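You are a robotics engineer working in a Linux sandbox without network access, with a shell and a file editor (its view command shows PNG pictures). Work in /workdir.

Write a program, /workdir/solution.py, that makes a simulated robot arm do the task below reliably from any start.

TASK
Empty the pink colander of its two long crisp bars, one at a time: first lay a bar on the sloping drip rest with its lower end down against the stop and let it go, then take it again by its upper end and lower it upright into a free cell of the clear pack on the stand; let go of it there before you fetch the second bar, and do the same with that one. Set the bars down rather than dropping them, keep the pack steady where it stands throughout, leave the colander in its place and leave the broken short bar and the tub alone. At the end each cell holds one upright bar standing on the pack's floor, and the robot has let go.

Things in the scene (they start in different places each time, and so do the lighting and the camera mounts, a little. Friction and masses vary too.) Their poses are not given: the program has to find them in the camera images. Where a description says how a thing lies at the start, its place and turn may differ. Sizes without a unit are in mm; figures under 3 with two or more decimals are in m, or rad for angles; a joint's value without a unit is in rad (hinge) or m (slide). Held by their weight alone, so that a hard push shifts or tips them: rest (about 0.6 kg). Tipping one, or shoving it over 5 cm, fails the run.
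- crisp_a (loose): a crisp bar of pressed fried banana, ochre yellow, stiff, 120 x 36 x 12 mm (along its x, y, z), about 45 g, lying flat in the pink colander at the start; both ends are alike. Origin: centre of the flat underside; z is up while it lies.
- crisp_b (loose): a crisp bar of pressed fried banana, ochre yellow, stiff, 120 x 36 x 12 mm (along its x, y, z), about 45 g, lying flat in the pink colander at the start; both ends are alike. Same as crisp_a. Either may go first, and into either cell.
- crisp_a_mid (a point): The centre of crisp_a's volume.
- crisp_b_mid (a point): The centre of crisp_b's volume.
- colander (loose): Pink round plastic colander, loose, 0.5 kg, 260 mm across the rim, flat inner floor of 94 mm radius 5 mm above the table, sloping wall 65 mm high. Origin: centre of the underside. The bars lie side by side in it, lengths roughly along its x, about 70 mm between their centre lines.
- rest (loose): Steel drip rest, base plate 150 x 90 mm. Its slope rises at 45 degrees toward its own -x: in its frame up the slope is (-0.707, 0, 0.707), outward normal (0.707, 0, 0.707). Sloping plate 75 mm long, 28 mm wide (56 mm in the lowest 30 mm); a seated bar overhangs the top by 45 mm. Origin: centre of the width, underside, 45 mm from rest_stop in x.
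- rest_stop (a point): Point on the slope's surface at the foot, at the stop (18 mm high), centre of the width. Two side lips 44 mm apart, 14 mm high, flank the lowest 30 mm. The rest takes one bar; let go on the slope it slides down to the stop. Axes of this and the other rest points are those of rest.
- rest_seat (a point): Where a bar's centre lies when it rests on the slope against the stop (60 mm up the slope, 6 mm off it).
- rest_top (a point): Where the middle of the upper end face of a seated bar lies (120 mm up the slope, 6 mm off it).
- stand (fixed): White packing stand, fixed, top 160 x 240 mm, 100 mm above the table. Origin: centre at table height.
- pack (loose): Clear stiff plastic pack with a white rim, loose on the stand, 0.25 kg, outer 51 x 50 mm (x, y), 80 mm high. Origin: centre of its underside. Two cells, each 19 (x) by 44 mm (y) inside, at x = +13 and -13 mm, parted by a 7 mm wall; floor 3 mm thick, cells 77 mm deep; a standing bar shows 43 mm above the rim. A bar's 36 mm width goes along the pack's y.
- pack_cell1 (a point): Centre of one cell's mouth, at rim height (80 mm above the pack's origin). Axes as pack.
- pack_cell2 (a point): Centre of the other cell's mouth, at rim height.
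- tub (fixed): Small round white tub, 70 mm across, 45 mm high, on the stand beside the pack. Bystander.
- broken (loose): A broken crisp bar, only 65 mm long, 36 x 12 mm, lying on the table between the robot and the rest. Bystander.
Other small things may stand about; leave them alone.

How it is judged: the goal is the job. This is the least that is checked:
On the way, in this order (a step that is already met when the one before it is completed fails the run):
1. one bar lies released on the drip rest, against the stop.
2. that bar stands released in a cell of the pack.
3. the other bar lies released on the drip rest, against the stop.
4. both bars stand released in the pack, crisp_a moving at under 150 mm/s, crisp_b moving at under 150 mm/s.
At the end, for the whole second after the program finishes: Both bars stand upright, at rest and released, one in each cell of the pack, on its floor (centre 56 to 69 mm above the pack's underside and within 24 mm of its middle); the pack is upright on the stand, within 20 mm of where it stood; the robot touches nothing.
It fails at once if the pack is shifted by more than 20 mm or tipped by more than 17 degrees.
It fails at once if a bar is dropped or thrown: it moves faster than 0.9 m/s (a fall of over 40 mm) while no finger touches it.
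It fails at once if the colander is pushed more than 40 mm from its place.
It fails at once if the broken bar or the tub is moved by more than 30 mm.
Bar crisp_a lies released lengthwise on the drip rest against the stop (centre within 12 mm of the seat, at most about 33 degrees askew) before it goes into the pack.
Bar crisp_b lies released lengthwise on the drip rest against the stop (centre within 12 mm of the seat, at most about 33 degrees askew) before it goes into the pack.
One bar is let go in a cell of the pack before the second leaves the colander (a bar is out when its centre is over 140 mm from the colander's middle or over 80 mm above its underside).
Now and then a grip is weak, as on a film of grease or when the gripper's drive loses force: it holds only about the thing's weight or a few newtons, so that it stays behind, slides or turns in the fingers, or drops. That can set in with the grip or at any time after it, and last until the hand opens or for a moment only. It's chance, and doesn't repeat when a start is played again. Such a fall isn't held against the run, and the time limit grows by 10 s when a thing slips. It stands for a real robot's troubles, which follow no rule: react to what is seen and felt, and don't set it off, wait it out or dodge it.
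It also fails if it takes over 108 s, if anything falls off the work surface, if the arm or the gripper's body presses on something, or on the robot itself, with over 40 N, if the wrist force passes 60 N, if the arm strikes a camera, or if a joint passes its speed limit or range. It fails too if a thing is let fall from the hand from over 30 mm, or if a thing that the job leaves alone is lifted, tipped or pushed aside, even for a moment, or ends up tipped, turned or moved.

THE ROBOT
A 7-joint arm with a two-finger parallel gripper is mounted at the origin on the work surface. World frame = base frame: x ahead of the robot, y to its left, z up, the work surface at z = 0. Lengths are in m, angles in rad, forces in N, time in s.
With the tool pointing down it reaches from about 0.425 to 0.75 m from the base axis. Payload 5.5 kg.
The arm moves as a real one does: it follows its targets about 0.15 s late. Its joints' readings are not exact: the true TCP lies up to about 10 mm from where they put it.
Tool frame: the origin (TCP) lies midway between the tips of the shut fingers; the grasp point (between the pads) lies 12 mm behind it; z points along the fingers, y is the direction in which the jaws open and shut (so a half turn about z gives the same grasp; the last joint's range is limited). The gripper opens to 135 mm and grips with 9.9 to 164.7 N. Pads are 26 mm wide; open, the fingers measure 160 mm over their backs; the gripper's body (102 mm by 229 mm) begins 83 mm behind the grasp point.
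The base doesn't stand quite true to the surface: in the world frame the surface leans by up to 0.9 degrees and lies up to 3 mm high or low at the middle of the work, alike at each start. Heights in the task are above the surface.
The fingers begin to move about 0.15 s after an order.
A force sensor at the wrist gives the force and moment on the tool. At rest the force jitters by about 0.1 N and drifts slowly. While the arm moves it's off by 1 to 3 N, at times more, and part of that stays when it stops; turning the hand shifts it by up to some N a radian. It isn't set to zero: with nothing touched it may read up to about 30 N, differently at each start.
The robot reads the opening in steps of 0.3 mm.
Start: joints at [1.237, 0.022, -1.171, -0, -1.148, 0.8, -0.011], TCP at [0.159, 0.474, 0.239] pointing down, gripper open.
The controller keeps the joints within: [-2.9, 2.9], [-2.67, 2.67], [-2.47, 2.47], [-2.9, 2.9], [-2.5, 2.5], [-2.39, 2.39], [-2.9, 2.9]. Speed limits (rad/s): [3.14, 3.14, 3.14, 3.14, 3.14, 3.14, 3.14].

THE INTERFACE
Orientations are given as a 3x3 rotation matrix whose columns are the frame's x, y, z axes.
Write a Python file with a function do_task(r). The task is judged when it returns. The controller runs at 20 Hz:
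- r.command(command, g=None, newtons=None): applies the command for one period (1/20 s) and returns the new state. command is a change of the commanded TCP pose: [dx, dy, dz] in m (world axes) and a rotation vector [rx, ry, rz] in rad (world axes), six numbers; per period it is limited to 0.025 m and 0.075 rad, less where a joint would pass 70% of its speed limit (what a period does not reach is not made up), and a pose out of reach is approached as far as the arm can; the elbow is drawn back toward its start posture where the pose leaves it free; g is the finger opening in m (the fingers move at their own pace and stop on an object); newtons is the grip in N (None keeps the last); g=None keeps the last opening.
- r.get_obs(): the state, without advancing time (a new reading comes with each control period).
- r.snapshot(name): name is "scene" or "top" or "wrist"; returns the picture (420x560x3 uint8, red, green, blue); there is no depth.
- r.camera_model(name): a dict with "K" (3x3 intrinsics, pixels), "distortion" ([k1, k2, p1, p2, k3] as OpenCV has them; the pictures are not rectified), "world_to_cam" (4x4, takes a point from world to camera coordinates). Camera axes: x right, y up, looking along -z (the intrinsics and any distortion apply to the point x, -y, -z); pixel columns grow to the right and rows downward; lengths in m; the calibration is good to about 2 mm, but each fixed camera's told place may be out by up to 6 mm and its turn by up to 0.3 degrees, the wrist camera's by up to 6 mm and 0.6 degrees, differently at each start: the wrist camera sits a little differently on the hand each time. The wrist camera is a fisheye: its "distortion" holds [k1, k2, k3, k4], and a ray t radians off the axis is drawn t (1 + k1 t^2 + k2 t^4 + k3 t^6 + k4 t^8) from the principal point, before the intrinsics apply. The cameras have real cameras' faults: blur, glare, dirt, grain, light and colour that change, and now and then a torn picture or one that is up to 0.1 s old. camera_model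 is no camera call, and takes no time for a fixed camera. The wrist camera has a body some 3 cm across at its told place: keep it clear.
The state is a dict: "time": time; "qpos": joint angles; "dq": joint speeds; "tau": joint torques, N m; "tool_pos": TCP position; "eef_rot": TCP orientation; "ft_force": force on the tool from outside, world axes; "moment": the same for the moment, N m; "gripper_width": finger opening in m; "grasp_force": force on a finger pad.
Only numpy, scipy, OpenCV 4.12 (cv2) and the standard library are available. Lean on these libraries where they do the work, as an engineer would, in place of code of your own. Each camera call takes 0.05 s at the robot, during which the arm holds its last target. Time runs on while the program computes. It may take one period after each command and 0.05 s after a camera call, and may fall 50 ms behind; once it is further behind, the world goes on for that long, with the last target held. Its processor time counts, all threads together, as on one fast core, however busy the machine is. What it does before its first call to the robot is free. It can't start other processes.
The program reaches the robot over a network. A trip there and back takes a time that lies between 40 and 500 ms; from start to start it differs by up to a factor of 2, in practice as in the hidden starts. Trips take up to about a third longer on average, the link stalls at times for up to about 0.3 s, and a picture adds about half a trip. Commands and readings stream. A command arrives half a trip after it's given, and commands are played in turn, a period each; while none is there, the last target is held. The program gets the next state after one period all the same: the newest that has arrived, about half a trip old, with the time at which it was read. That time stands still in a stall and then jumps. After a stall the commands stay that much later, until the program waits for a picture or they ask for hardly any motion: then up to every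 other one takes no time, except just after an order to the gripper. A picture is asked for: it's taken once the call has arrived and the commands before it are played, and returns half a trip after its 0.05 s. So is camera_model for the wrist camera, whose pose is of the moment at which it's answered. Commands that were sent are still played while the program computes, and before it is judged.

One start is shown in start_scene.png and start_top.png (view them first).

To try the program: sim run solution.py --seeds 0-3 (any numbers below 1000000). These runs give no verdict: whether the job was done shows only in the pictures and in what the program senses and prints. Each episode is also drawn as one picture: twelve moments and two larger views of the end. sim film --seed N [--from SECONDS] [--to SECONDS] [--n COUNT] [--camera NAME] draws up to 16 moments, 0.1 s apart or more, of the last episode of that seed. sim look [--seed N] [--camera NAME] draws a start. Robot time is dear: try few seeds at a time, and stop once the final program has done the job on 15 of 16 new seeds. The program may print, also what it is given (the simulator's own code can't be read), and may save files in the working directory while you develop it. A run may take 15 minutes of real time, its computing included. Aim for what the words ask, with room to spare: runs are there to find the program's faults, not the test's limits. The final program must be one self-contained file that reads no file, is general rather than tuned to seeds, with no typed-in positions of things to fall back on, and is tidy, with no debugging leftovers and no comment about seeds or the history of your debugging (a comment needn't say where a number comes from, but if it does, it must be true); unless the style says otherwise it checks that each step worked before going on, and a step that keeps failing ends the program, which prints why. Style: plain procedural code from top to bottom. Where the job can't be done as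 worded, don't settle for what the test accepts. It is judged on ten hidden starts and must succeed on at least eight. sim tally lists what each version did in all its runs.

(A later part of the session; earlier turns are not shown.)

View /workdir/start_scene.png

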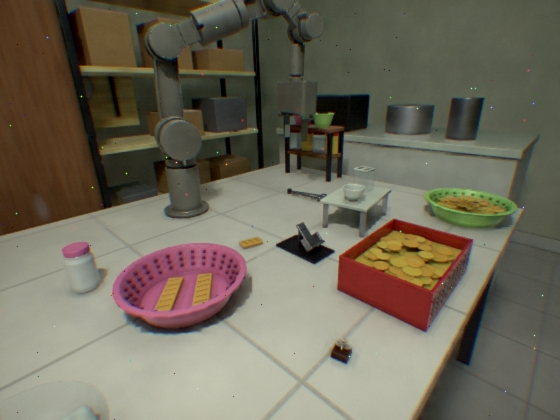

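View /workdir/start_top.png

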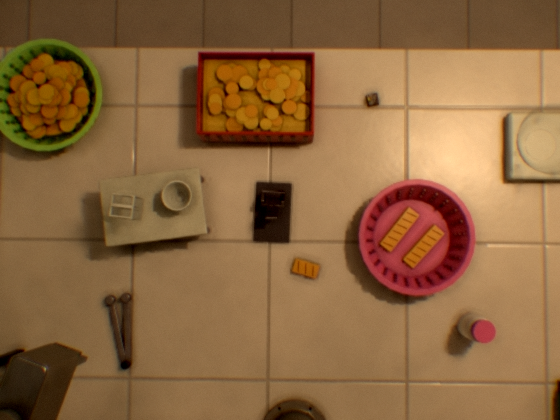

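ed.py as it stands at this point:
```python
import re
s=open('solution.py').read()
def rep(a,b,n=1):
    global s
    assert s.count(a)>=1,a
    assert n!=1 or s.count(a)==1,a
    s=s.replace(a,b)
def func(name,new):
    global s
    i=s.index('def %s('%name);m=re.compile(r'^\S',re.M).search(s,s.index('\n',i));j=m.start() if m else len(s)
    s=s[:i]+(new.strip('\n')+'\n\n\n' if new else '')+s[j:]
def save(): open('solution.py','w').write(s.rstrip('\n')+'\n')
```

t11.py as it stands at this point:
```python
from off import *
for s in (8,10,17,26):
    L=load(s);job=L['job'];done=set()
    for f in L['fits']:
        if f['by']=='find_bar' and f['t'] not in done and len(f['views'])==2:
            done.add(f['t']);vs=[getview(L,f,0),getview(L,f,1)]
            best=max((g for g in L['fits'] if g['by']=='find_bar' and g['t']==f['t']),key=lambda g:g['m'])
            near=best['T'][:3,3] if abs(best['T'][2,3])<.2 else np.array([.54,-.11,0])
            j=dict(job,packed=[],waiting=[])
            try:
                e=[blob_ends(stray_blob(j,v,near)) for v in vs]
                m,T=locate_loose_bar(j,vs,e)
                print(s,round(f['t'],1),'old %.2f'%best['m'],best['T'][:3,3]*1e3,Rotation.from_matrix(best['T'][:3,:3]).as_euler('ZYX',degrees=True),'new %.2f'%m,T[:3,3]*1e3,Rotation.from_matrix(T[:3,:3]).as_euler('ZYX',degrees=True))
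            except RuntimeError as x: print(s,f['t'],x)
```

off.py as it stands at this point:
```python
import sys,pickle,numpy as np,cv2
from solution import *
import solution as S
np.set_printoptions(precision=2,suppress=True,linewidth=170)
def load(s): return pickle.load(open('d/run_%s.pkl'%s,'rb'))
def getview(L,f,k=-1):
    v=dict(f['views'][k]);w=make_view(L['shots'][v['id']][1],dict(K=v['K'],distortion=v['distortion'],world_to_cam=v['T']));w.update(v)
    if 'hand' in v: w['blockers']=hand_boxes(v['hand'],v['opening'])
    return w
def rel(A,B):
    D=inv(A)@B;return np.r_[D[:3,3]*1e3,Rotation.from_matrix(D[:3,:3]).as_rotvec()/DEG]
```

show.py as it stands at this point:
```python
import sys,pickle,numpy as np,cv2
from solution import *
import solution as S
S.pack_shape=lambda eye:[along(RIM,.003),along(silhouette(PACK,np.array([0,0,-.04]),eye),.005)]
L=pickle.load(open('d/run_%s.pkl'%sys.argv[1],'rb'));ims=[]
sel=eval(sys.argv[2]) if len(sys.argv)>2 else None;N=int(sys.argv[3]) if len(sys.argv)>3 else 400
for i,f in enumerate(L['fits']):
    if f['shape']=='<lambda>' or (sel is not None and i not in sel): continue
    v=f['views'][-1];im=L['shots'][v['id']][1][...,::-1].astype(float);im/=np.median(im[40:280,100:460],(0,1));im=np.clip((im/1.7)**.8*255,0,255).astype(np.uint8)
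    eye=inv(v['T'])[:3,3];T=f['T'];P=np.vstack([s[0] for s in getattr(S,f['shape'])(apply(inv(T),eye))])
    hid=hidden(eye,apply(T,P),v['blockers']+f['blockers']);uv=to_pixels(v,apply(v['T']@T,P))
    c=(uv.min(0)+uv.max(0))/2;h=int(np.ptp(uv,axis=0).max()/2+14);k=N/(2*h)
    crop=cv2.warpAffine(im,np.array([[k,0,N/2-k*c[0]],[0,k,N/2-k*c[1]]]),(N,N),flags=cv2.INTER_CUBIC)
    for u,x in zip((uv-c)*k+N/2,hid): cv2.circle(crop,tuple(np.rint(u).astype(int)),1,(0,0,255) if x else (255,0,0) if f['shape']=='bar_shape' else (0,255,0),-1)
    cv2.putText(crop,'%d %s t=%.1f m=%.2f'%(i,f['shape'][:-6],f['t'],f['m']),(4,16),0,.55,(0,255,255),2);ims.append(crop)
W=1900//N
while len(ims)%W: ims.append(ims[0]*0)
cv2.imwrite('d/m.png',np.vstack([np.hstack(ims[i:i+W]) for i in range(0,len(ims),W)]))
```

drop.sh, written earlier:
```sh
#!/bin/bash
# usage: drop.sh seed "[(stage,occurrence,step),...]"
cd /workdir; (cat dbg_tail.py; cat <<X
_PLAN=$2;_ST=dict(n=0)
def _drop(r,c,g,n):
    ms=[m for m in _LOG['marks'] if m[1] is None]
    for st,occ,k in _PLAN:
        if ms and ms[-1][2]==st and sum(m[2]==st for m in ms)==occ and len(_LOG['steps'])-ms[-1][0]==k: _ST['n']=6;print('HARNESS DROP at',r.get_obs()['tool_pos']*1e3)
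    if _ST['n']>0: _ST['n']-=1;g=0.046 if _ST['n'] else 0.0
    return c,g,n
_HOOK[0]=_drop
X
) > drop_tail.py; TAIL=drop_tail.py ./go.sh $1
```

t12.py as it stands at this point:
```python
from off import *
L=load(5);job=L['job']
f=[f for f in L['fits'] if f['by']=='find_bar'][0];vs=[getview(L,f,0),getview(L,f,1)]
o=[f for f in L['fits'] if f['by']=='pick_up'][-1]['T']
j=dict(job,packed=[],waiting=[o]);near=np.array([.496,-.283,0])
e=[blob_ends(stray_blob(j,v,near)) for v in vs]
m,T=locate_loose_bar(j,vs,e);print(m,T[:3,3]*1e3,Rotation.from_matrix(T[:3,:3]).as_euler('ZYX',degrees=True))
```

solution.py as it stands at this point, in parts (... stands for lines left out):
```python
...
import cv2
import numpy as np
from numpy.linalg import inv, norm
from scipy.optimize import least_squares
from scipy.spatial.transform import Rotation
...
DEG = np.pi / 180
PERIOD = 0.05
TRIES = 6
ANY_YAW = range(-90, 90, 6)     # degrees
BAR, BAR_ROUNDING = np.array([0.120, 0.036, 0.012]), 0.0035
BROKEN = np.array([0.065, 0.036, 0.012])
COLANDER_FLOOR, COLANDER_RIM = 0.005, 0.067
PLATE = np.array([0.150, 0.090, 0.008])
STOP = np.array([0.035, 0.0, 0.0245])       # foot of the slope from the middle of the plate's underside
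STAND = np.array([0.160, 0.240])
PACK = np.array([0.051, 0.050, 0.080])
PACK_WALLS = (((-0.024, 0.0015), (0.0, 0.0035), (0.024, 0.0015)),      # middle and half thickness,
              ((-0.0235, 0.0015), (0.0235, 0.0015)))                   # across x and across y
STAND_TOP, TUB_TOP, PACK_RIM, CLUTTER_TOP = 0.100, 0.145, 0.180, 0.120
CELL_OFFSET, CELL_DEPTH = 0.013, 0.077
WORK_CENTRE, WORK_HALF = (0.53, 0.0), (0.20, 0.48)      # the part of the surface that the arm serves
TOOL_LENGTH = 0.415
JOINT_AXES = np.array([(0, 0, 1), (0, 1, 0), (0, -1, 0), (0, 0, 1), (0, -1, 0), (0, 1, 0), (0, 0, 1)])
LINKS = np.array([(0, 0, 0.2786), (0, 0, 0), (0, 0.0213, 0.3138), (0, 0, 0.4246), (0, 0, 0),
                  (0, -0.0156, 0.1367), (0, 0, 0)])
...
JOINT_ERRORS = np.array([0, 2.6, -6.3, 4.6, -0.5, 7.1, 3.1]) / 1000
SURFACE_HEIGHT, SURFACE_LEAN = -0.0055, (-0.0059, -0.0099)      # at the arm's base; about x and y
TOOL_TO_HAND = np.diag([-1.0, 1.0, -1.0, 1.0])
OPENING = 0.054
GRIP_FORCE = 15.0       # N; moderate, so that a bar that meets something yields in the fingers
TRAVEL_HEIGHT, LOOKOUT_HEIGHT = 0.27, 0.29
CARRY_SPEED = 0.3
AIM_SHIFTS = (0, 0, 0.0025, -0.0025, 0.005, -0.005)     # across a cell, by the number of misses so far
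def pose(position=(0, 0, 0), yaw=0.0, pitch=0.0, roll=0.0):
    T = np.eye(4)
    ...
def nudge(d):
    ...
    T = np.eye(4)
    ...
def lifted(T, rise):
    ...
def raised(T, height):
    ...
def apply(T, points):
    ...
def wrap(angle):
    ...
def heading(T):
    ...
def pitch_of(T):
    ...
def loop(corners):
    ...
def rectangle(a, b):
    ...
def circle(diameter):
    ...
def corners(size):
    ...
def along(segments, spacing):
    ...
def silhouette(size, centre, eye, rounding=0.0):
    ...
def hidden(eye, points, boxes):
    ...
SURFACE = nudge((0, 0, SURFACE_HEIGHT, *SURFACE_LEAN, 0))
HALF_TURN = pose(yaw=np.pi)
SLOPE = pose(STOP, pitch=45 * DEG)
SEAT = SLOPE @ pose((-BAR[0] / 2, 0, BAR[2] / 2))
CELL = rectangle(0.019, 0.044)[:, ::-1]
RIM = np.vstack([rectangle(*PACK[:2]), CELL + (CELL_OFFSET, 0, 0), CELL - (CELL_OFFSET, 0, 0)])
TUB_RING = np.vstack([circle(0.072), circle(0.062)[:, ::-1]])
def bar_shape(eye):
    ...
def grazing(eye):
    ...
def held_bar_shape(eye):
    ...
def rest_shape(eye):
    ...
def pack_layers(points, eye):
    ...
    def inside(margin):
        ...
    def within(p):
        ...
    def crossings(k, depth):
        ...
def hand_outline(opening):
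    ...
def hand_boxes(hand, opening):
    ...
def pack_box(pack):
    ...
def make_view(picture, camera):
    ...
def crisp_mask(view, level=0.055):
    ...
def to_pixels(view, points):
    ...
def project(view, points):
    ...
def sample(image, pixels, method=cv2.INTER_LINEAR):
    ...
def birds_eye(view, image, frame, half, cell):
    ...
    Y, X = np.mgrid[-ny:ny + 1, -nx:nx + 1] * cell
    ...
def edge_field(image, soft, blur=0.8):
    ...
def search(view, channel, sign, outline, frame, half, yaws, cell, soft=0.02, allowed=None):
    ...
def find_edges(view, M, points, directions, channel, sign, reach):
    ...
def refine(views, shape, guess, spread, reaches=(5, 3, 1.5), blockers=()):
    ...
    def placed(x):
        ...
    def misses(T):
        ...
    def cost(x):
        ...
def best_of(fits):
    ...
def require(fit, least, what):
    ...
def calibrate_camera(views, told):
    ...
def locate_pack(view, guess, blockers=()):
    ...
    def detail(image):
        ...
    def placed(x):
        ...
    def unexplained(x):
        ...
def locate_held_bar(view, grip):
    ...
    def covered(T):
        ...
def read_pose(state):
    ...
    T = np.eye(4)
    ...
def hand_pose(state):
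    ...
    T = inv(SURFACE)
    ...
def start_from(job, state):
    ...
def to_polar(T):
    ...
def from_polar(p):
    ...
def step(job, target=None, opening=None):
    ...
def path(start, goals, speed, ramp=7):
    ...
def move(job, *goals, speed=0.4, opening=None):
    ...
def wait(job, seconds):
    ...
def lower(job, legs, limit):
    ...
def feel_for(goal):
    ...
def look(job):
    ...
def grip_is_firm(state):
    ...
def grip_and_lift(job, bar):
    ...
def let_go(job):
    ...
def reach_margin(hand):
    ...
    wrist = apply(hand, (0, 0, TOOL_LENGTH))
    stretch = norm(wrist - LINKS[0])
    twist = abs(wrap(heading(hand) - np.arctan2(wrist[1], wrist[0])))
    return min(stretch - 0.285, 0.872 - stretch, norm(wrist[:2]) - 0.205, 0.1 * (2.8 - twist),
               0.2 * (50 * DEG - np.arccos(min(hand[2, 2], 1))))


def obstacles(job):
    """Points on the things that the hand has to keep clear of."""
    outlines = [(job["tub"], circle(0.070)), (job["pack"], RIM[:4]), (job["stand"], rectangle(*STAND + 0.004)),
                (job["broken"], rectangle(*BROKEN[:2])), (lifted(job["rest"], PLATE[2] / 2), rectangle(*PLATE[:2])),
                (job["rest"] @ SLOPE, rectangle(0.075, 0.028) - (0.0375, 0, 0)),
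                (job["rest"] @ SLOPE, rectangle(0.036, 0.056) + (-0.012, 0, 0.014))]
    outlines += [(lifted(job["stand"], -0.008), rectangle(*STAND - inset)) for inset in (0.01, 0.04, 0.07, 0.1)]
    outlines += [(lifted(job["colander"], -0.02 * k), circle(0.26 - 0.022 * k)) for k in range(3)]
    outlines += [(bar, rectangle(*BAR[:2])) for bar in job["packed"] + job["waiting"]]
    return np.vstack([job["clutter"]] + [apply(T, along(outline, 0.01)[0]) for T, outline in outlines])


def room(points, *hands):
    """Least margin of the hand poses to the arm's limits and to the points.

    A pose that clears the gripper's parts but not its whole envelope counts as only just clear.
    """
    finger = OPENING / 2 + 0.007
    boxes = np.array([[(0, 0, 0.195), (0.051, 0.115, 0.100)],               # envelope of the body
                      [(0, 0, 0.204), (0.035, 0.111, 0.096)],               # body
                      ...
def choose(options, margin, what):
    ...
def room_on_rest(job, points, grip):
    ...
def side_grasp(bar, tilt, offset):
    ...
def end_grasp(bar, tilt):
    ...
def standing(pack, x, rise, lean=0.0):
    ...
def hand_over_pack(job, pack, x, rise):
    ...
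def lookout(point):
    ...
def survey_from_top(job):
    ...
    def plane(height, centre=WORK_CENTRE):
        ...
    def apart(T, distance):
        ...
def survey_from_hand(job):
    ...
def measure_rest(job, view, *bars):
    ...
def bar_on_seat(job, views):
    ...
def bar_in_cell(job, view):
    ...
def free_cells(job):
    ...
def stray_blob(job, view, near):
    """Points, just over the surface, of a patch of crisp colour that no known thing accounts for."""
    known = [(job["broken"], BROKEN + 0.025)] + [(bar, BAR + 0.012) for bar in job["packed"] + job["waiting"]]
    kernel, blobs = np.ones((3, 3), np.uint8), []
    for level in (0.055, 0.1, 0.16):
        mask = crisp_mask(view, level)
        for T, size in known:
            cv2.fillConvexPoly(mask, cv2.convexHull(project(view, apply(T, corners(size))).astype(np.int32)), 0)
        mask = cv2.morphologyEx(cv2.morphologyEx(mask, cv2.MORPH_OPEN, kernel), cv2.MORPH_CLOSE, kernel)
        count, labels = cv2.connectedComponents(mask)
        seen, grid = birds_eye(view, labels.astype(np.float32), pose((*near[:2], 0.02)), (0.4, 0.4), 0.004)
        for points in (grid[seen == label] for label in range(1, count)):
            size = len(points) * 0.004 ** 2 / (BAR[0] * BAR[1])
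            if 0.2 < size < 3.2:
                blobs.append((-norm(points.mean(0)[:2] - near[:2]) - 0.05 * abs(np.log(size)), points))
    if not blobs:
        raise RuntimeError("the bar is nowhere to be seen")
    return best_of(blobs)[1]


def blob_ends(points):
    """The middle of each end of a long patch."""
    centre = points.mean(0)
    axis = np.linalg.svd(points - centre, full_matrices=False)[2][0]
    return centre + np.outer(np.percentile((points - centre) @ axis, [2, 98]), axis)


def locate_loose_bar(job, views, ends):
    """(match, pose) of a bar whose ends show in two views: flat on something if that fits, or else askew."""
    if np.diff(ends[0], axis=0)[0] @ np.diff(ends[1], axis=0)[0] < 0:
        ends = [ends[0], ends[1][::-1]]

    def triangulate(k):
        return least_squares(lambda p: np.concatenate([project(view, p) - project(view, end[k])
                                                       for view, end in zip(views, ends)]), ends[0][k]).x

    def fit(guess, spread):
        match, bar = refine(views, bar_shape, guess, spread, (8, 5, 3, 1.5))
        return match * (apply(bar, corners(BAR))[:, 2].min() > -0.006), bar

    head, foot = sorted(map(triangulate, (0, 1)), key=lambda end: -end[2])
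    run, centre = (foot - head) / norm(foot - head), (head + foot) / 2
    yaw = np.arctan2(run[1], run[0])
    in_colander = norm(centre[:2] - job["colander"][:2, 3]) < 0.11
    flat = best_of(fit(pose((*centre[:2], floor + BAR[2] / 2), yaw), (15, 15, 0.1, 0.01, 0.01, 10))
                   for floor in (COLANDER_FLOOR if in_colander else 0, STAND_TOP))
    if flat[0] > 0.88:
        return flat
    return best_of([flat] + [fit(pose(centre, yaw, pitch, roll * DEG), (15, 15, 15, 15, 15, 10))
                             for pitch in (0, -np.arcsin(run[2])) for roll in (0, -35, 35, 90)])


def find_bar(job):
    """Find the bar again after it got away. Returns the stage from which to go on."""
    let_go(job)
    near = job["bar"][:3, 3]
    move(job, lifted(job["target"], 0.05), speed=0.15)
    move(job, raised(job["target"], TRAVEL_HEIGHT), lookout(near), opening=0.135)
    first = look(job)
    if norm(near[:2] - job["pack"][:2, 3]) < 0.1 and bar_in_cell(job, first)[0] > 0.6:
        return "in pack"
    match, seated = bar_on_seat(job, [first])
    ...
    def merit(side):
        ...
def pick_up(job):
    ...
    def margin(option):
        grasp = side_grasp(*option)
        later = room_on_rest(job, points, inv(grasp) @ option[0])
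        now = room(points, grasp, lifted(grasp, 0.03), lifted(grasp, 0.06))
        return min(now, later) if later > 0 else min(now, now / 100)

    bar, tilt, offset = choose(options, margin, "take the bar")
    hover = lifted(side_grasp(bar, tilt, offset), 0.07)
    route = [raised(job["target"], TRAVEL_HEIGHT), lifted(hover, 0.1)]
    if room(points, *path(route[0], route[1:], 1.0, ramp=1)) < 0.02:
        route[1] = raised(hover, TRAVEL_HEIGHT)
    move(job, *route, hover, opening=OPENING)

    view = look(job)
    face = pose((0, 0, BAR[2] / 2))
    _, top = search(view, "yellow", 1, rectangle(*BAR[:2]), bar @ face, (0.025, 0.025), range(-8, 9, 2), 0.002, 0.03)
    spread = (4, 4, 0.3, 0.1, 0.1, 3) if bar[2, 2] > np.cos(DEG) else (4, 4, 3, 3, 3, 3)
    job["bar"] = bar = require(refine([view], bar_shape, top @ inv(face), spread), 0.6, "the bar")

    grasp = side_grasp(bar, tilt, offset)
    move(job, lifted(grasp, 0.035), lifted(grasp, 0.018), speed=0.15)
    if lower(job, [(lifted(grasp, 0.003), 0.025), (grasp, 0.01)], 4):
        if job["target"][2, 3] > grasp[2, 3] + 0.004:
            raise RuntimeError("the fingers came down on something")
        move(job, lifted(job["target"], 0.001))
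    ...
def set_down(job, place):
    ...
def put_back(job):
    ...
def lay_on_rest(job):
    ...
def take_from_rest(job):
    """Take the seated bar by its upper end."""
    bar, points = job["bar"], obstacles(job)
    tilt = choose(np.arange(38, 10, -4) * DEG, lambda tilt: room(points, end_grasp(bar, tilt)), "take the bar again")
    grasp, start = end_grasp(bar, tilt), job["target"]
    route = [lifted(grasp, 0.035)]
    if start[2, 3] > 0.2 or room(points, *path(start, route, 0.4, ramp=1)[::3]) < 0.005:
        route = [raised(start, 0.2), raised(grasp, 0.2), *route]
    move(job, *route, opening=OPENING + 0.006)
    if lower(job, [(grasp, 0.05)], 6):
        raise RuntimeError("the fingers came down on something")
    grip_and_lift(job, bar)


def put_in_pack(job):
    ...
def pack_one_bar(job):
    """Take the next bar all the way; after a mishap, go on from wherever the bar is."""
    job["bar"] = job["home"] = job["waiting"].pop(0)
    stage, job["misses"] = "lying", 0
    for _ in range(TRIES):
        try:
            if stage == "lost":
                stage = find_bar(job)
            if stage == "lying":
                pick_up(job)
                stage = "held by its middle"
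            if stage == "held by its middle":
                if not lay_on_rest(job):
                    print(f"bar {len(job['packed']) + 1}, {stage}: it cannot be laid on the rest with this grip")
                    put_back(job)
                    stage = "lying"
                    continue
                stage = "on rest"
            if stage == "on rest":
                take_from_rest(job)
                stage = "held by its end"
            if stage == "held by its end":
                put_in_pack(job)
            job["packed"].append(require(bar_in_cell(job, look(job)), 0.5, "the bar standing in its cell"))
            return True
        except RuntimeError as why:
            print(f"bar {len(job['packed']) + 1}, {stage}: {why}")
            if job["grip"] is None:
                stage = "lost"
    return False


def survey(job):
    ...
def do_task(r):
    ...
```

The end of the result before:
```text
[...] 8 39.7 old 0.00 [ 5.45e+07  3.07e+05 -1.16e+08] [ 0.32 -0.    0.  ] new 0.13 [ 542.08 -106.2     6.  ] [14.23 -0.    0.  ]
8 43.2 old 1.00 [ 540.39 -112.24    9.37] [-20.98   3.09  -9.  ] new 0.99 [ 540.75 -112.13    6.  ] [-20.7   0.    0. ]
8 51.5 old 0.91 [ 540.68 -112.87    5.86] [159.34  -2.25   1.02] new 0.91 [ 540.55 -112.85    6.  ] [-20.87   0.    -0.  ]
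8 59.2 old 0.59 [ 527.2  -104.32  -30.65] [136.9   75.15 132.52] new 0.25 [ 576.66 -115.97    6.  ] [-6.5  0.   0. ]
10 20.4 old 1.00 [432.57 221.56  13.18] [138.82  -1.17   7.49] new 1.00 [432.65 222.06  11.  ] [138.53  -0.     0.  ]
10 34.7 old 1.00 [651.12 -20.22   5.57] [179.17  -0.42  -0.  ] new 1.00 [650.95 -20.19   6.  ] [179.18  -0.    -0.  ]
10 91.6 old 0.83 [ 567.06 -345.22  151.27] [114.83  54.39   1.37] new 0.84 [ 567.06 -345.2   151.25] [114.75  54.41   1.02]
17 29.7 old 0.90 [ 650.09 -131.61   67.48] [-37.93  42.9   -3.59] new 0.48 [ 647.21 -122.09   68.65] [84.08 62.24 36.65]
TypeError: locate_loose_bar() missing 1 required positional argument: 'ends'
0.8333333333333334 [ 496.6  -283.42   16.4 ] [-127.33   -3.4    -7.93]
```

```bash
cd /workdir && cat > e.py <<'X'
from ed import *
func('locate_loose_bar','''def locate_loose_bar(job, views, ends):
    """(match, pose) of a bar whose ends show in two views: flat on something if that fits, or else askew."""
    def guess(head, foot, roll=0.0):
        run = foot - head
        return pose((head + foot) / 2, np.arctan2(run[1], run[0]), -np.arcsin(run[2] / norm(run)), roll)

    def fit(guess, spread):
        match, bar = refine(views, bar_shape, guess, spread, (8, 5, 3, 1.5))
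        return match * (apply(bar, corners(BAR))[:, 2].min() > -0.006), bar

    def at_height(z):
        return eye + (ends[0] - eye) * (eye[2] - z) / (eye[2] - ends[0][0, 2])

    def triangulate(k):
        return least_squares(lambda p: np.concatenate([project(view, p) - project(view, end[k])
                                                       for view, end in zip(views, ends)]), ends[0][k]).x

    eye = inv(views[0]["T"])[:3, 3]
    in_colander = norm(ends[0].mean(0)[:2] - job["colander"][:2, 3]) < 0.11
    flat = best_of(fit(guess(*at_height(floor + BAR[2] / 2)), (15, 15, 0.1, 0.01, 0.01, 10))
                   for floor in (COLANDER_FLOOR if in_colander else 0, STAND_TOP))
    if flat[0] > 0.88:
        return flat
    if np.diff(ends[0], axis=0)[0] @ np.diff(ends[1], axis=0)[0] < 0:
        ends = [ends[0], ends[1][::-1]]
    head, foot = sorted(map(triangulate, (0, 1)), key=lambda end: -end[2])
    return best_of([flat] + [fit(guess(*line, roll * DEG), (15, 15, 15, 15, 15, 10))
                             for line in ((head, foot), at_height((head[2] + foot[2]) / 2))
                             for roll in (0, -35, 35, 90)])
''')
save()
X
python3 e.py; python3 t11.py; python3 t12.py; cat > t21.py <<'X'
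from off import *
L=load(17);job=dict(L['job'],packed=[],waiting=[]);f=[f for f in L['fits'] if f['by']=='find_bar'][0];ims=[]
for k in (0,1):
    v=getview(L,f,k);p=stray_blob(job,v,np.array([.65,-.13,0]));print(len(p));a=np.clip(v['colour'][...,::-1]*130,0,255).astype(np.uint8).copy()
    for u in project(v,p): cv2.circle(a,tuple(u.astype(int)),0,(255,0,0))
    for u in project(v,blob_ends(p)): cv2.circle(a,tuple(u.astype(int)),2,(0,0,255))
    ims.append(cv2.resize(a[60:300,160:400],None,fx=3,fy=3))
cv2.imwrite('d/m.png',np.hstack(ims))
X
python3 t21.py
```

View /workdir/d/m.png

```text
8 36.0 old 0.99 [ 540.25 -113.28    7.69] [159.15  -1.63 -15.22] new 0.97 [ 540.37 -113.22    6.  ] [159.08  -0.     0.  ]
8 39.7 old 0.00 [ 5.45e+07  3.07e+05 -1.16e+08] [ 0.32 -0.    0.  ] new 0.87 [ 539.67 -113.14   13.44] [159.19  -3.47 -23.14]
8 43.2 old 1.00 [ 540.39 -112.24    9.37] [-20.98   3.09  -9.  ] new 0.99 [ 540.75 -112.15    6.  ] [159.27  -0.    -0.  ]
8 51.5 old 0.91 [ 540.68 -112.87    5.86] [159.34  -2.25   1.02] new 0.90 [ 540.52 -112.83    6.  ] [159.14  -0.     0.  ]
8 59.2 old 0.59 [ 527.2  -104.32  -30.65] [136.9   75.15 132.52] new 0.33 [ 540.37 -111.43    6.  ] [-179.2   -0.    -0. ]
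10 20.4 old 1.00 [432.57 221.56  13.18] [138.82  -1.17   7.49] new 1.00 [432.66 222.05  11.  ] [138.52  -0.     0.  ]
10 34.7 old 1.00 [651.12 -20.22   5.57] [179.17  -0.42  -0.  ] new 1.00 [650.95 -20.19   6.  ] [-0.82  0.    0.  ]
10 91.6 old 0.83 [ 567.06 -345.22  151.27] [114.83  54.39   1.37] new 0.84 [ 567.06 -345.2   151.25] [114.75  54.41   1.02]
17 29.7 old 0.90 [ 650.09 -131.61   67.48] [-37.93  42.9   -3.59] new 0.48 [ 647.21 -122.09   68.65] [84.08 62.24 36.65]
0.8333333333333334 [ 496.59 -283.43   16.41] [-127.31   -3.33   -7.97]
253
250
```

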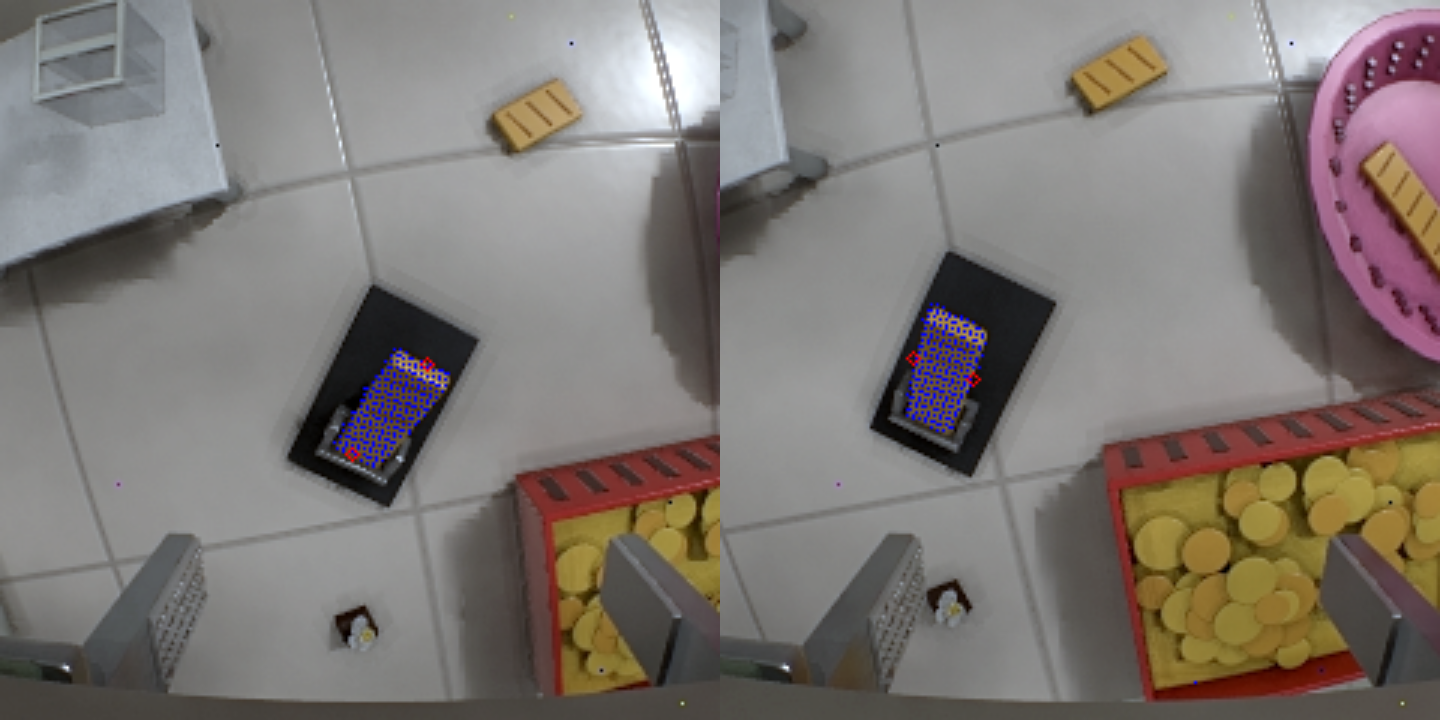

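```bash
cd /workdir && cat > e.py <<'X'
from ed import *
rep('''        count, labels = cv2.connectedComponents(mask)
        seen, grid = birds_eye(view, labels.astype(np.float32), pose((*near[:2], 0.02)), (0.4, 0.4), 0.004)
        for points in (grid[seen == label] for label in range(1, count)):''','''        mask, grid = birds_eye(view, mask, pose((*near[:2], 0.02)), (0.4, 0.4), 0.004)
        count, labels = cv2.connectedComponents(mask)
        for points in (grid[labels == label] for label in range(1, count)):''')
save()
X
python3 e.py; python3 t11.py; python3 t12.py; awk 'length>120{print FILENAME": "FNR": "length}' solution.py; ./drop.sh 23 "[('put_in_pack',1,45)]"
```

```text
8 36.0 old 0.99 [ 540.25 -113.28    7.69] [159.15  -1.63 -15.22] new 0.97 [ 540.36 -113.23    6.  ] [159.06  -0.     0.  ]
8 39.7 old 0.00 [ 5.45e+07  3.07e+05 -1.16e+08] [ 0.32 -0.    0.  ] new 0.96 [ 540.5  -113.43    6.  ] [158.99  -0.    -0.  ]
8 43.2 old 1.00 [ 540.39 -112.24    9.37] [-20.98   3.09  -9.  ] new 0.99 [ 540.74 -112.14    6.  ] [159.16  -0.    -0.  ]
8 51.5 old 0.91 [ 540.68 -112.87    5.86] [159.34  -2.25   1.02] new 0.91 [ 540.55 -112.84    6.  ] [159.04  -0.     0.  ]
8 59.2 old 0.59 [ 527.2  -104.32  -30.65] [136.9   75.15 132.52] new 0.89 [ 540.3  -113.19    6.  ] [158.99  -0.    -0.  ]
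10 20.4 old 1.00 [432.57 221.56  13.18] [138.82  -1.17   7.49] new 1.00 [432.66 222.06  11.  ] [138.53  -0.     0.  ]
10 34.7 old 1.00 [651.12 -20.22   5.57] [179.17  -0.42  -0.  ] new 1.00 [650.96 -20.19   6.  ] [-0.82  0.    0.  ]
10 91.6 old 0.83 [ 567.06 -345.22  151.27] [114.83  54.39   1.37] new 0.83 [ 567.08 -345.22  151.21] [114.77  54.4    0.94]
17 29.7 old 0.90 [ 650.09 -131.61   67.48] [-37.93  42.9   -3.59] new 0.88 [ 650.15 -131.69   67.31] [-37.91  42.89  -3.02]
0.8333333333333334 [ 496.58 -283.45   16.42] [-127.27   -3.28   -7.99]
seed 23: ran (69.17 s, 2.58 s of it while the program computed)
  peaks (forces smoothed over 0.04 s; joint_speed as a share of its limit): {'wrist_N': 32.13, 'joint_speed': 0.69}
  printed:
      0.5 survey_from_top colander 0.88 rest 0.94 tub 0.72 two bars 0.94 two bars 0.92
      8.7 survey_from_hand fingers 0.92 pack 0.64 rest 1.00 rest [484.4 -17.3] -29 pack [ 625.4 -187. ]
     14.6 pick_up [room 12 tilt 22 off 0] bar 0.89
     21.5 lay_on_rest d[ 0.9  0.3  0.9  0.1 -0.2  0.3] held 0.96 rest 1.00 <touch +1.7> rest 1.00 seat[ 0.4 -1.9  0.   0.2] rest[484.6 -16.5] bar agai 1.00
     25.9 take_from_rest [room 15 tilt 38]
     28.1 HARNESS DROP at [ 594.7 -127.6  361.5]
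     28.9 put_in_pack pack [ 625.4 -187. ]
     28.9 bar 1, held by its end: the bar slipped out of the fingers
     35.6 find_bar seat[-0.   0.1  0.   0. ] rest[484.6 -16.5] how bar  0.88
     38.6 pick_up [room 6 tilt 0 off 15] bar 0.87 <touch +8.1>
     38.6 bar 1, lying: the fingers came down on something
     42.6 find_bar seat[-0.   0.1  0.   0.1] rest[484.6 -16.5] how bar  0.87
     47.0 pick_up [room 11 tilt 15 off 15] bar 0.85 <touch +2.7>
     47.0 bar 1, lying: the fingers did not close on the bar's sides
     50.9 find_bar seat[-0.   0.1  0.   0.1] rest[484.6 -16.5] how bar  0.95
     54.0 pick_up [room 11 tilt 8 off 15] bar 0.63 <touch +5.6>
     54.0 bar 1, lying: the fingers came down on something
     57.8 find_bar seat[-0.   0.1  0.   0.1] rest[484.6 -16.5] how bar  0.95
     60.9 pick_up [room 11 tilt 8 off 15] bar 0.90 <touch +5.8>
     60.9 bar 1, lying: the fingers came down on something
     64.7 find_bar seat[-0.   0.1  0.   0.1] rest[484.6 -16.5] how bar  0.95
     67.7 pick_up [room 11 tilt 8 off 15] bar 0.91 <touch +5.7>
     67.7 bar 1, lying: the fingers came down on something
     67.7 gave up after 6 tries, for the reasons above
     67.7
seed 23 drawn, picture: /workdir/pics/film_39_23.png
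```

```bash
cd /workdir && cat > t22.py <<'X'
from off import *
L=load(sys.argv[1]);job=L['job'];sel=[]
print('rest',job['rest'][:3,3]*1e3,'stand',job['stand'][:3,3]*1e3,heading(job['stand'])/DEG)
for t in sorted({f['t'] for f in L['fits'] if f['by'] in('find_bar','fit','pick_up') and f['t']>25}):
    i,f=max(((i,f) for i,f in enumerate(L['fits']) if f['t']==t and f['by'] in('fit','pick_up')),key=lambda x:x[1]['m']);sel.append(i)
    print(i,'%.1f'%t,f['by'],'%.2f'%f['m'],f['T'][:3,3]*1e3,Rotation.from_matrix(f['T'][:3,:3]).as_euler('ZYX',degrees=True),'low %.1f'%(apply(f['T'],corners(BAR))[:,2].min()*1e3))
import os;os.system('python3 show.py %s "%s" 380'%(sys.argv[1],sel))
X
python3 t22.py 23
```

View /workdir/d/m.png

```text
rest [484.62 -16.5    0.  ] stand [ 584.39 -270.76  100.  ] 9.999999999999998
21 35.1 fit 0.88 [ 640.17 -294.46  107.07] [161.46  -1.95   6.73] low 97.0
27 37.1 pick_up 0.87 [ 640.72 -294.02  106.8 ] [-18.44   1.65  -6.23] low 97.2
31 42.2 fit 0.87 [ 640.39 -294.77  108.83] [-18.61   2.29   1.4 ] low 100.0
39 44.0 pick_up 0.85 [ 639.19 -294.69  108.34] [-18.24   2.45   1.96] low 99.2
42 50.8 fit 0.95 [ 640.29 -294.69  106.  ] [161.68  -0.    -0.  ] low 100.0
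43 52.4 pick_up 0.63 [ 639.48 -294.54  105.97] [-18.38   0.     0.  ] low 100.0
46 57.7 fit 0.95 [ 640.73 -294.81  106.  ] [161.68  -0.    -0.  ] low 100.0
47 59.3 pick_up 0.90 [ 640.89 -294.94  105.96] [-18.41   0.01   0.  ] low 100.0
50 64.6 fit 0.95 [ 640.69 -294.86  106.  ] [161.73  -0.    -0.  ] low 100.0
51 66.1 pick_up 0.91 [ 640.91 -294.96  105.96] [-18.47   0.01   0.  ] low 100.0
```

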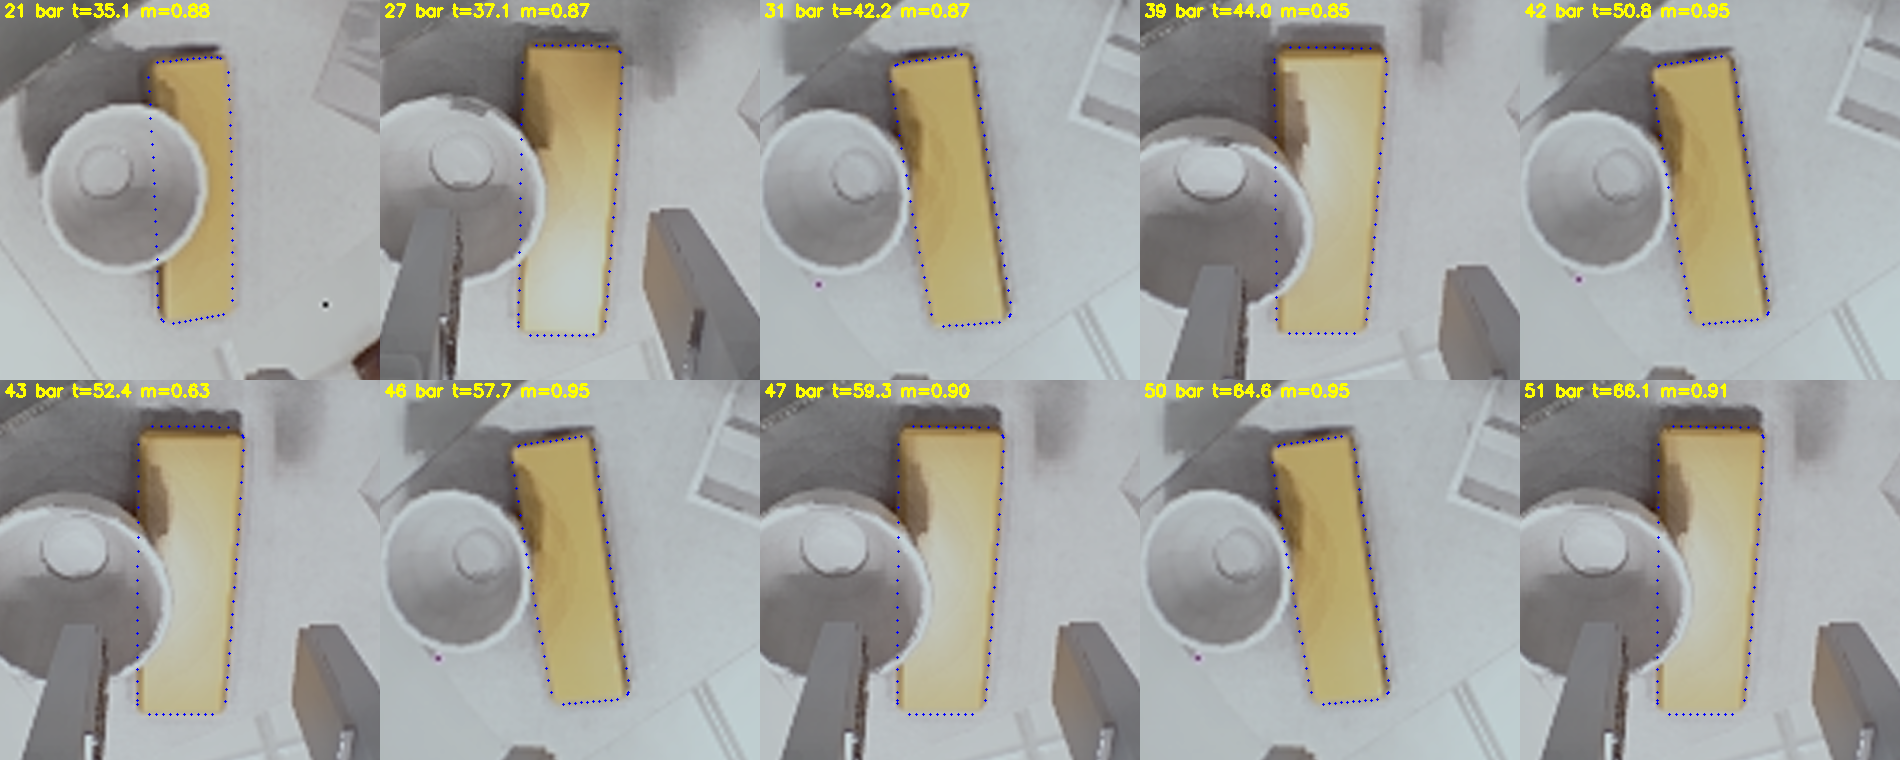

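```bash
cd /workdir && cat > e.py <<'X'
from ed import *
func('obstacles','''def obstacles(job):
    """Points on the things that the hand has to keep clear of."""
    def filled(size):
        return np.vstack([rectangle(*size[:2] - inset) for inset in np.arange(0, min(size[:2]), 0.024)])

    outlines = [(job["pack"], filled(PACK)), (job["stand"], rectangle(*STAND + 0.004)),
                (lifted(job["stand"], -0.008), filled(STAND - 0.01)), (job["broken"], filled(BROKEN)),
                (lifted(job["rest"], PLATE[2] / 2), filled(PLATE)),
                (job["rest"] @ SLOPE, rectangle(0.075, 0.028) - (0.0375, 0, 0)),
                (job["rest"] @ SLOPE, rectangle(0.036, 0.056) + (-0.012, 0, 0.014))]
    outlines += [(job["tub"], circle(diameter)) for diameter in (0.070, 0.045, 0.020)]
    outlines += [(lifted(job["colander"], -0.02 * k), circle(0.26 - 0.022 * k)) for k in range(3)]
    outlines += [(bar, filled(BAR)) for bar in job["packed"] + job["waiting"]]
    return np.vstack([job["clutter"]] + [apply(T, along(outline, 0.01)[0]) for T, outline in outlines])
''')
rep('''        grasp = side_grasp(*option)
''','''        grasp = side_grasp(*option)
        if any(norm(grasp[:3, 3] - spot) < 0.01 for spot in job["blocked"]):
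            return -1
''')
rep('''            raise RuntimeError("the fingers came down on something")
        move(job, lifted(job["target"], 0.001))''','''            job["blocked"].append(grasp[:3, 3])
            raise RuntimeError("the fingers came down on something")
        move(job, lifted(job["target"], 0.001))''')
rep('''    job["bar"] = job["home"] = job["waiting"].pop(0)
    stage, job["misses"] = "lying", 0
''','''    bar, stage = job["waiting"].pop(0), "lying"
    job.update(bar=bar, home=bar, blocked=[], misses=0)
''')
save()
X
python3 e.py; cat > t23.py <<'X'
from off import *
import time
class Stop(Exception): pass
def mv(job,*a,**k): raise Stop
S.move=mv;ch=S.choose
def choose(o,m,w):
    x=ch(o,m,w);print('  room %.1f tilt %.0f off %.0f yaw %.0f'%(m(x)*1e3,x[1]/DEG,x[2]*1e3,heading(x[0])/DEG),end='');return x
S.choose=choose
for s in (23,8,10,5,7,12,13,26,19,100,103,104,1,9,11):
    L=load(s);fs=[f for f in L['fits'] if f['by']=='pick_up'];print(s,end=':')
    job=dict(L['job']);c=job['clutter'];job['clutter']=c[norm(c[:,:2]-job['rest'][:2,3],axis=1)>.11]
    for f in fs[:1]+fs[-1:] if s!=10 else fs:
        job.update(bar=f['T'],blocked=[],waiting=[],packed=[],target=np.eye(4));t=time.process_time()
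        try: S.pick_up(job)
        except Stop: print(' %.2fs'%(time.process_time()-t),end=' |')
        except RuntimeError as e: print(e,'%.2fs'%(time.process_time()-t),end=' |')
    print()
X
python3 t23.py 2>&1 | grep -v Warn
```

```text
23:  room 12.0 tilt 22 off 0 yaw 24 0.01s |  room 0.1 tilt 0 off -40 yaw -18 0.09s |
8:  room 12.0 tilt 22 off 0 yaw 68 0.01s |  room 0.3 tilt 15 off 45 yaw -21 0.08s |
10:  room 12.0 tilt 22 off 0 yaw -42 0.01s |  room 12.0 tilt 22 off 0 yaw -41 0.01s |  room 12.0 tilt 22 off 0 yaw -1 0.01s |  room 12.0 tilt 22 off 0 yaw -41 0.01s |  room 13.8 tilt 22 off 15 yaw 115 0.02s |
5:  room 12.0 tilt 22 off 0 yaw -83 0.01s |  room 12.0 tilt 22 off 0 yaw -94 0.01s |
7:  room 12.0 tilt 22 off 0 yaw -70 0.01s |  room 12.0 tilt 22 off 0 yaw -65 0.01s |
12:  room 12.0 tilt 22 off 0 yaw -106 0.01s |  room 12.0 tilt 22 off 0 yaw -105 0.01s |
13:  room 12.0 tilt 22 off 0 yaw -108 0.01s |  room 12.0 tilt 22 off 0 yaw -110 0.01s |
26:  room 12.0 tilt 22 off 0 yaw 47 0.01s |  room 12.0 tilt 22 off 0 yaw 44 0.01s |
19:  room 12.0 tilt 22 off 0 yaw -95 0.01s |  room 12.0 tilt 22 off 0 yaw -98 0.01s |
100:  room 12.0 tilt 22 off 0 yaw 112 0.01s |  room 12.0 tilt 22 off 0 yaw 112 0.01s |
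103:  room 10.9 tilt 22 off 15 yaw -85 0.01s |  room 10.9 tilt 22 off 15 yaw -85 0.01s |
104:  room 12.0 tilt 22 off 0 yaw -59 0.01s |  room 12.0 tilt 22 off 0 yaw -57 0.01s |
1:  room 10.7 tilt 22 off 0 yaw -53 0.01s |  room 10.7 tilt 22 off 0 yaw -57 0.01s |
9:  room 12.0 tilt 22 off 0 yaw -62 0.01s |  room 12.0 tilt 22 off 0 yaw -62 0.01s |
11:  room 12.0 tilt 22 off 0 yaw 54 0.01s |  room 12.0 tilt 22 off 0 yaw 56 0.01s |
```

```bash
cd /workdir && ./drop.sh 23 "[('put_in_pack',1,45)]"
```

```text
seed 23: ran (114.72 s, 2.34 s of it while the program computed)
  peaks (forces smoothed over 0.04 s; joint_speed as a share of its limit): {'wrist_N': 15.26, 'joint_speed': 0.69}
  printed:
      0.5 survey_from_top colander 0.88 rest 0.94 tub 0.72 two bars 0.94 two bars 0.92
      8.7 survey_from_hand fingers 0.92 pack 0.64 rest 0.99 rest [484.3 -17.2] -29 pack [ 625.4 -186.9]
     14.6 pick_up [room 12 tilt 22 off 0] bar 0.86
     21.4 lay_on_rest d[ 0.9  0.3  1.   0.1 -0.2  0.3] held 0.97 rest 0.96 <touch +2.1> rest 1.00 seat[ 0.4 -1.8  0.   0.1] rest[484.5 -16.5] bar agai 1.00
     25.8 take_from_rest [room 15 tilt 38]
     28.1 HARNESS DROP at [ 594.6 -127.7  361.4]
     28.8 put_in_pack pack [ 625.4 -186.9]
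     28.8 bar 1, held by its end: the bar slipped out of the fingers
     35.2 find_bar seat[-0.   0.2  0.   0. ] rest[484.5 -16.5] how bar  0.89
     40.5 pick_up [room 0 tilt 0 off -40] bar 0.92
     40.5 lay_on_rest
     40.5 bar 1, held by its middle: it cannot be laid on the rest with this grip
     53.2 pick_up [room 12] <touch +6.3> [room 12 tilt 22 off 0] bar 1.00
     60.4 lay_on_rest d[ 0.8  0.3  0.6  0.2 -0.3  0.4] held 0.98 rest 1.00 <touch +0.8> rest 1.00 seat[ 0.2 -1.3 -0.   0.3] rest[484.8 -17.2] bar agai 1.00
     64.8 take_from_rest [room 16 tilt 38]
     81.0 put_in_pack d[ 0.1  0.6  1.   0.1 -0.1  0.1] held 0.89 pack 0.49 <free -10.0> pack [ 626.1 -185.8]
     88.1 pick_up bar stan 1.00 [room 12 tilt 22 off 0] bar 1.00
     95.5 lay_on_rest d[ 0.6  0.3  0.6  0.1 -0.5  0.2] held 0.98 rest 1.00 <touch +0.5> rest 1.00 seat[ 0.1 -2.8  0.   0.2] rest[484.9 -17.5] bar agai 1.00
     99.9 take_from_rest [room 16 tilt 38]
    112.8 put_in_pack d[ 0.  -0.1  1.4  0.2 -0.3 -0.9] held 0.94 pack 0.30 <touch -1.0> pack [ 625.7 -185.6]
    113.3 both bars stand in the pack
    113.3 bar stan 1.00
seed 23 drawn, picture: /workdir/pics/film_40_23.png
```

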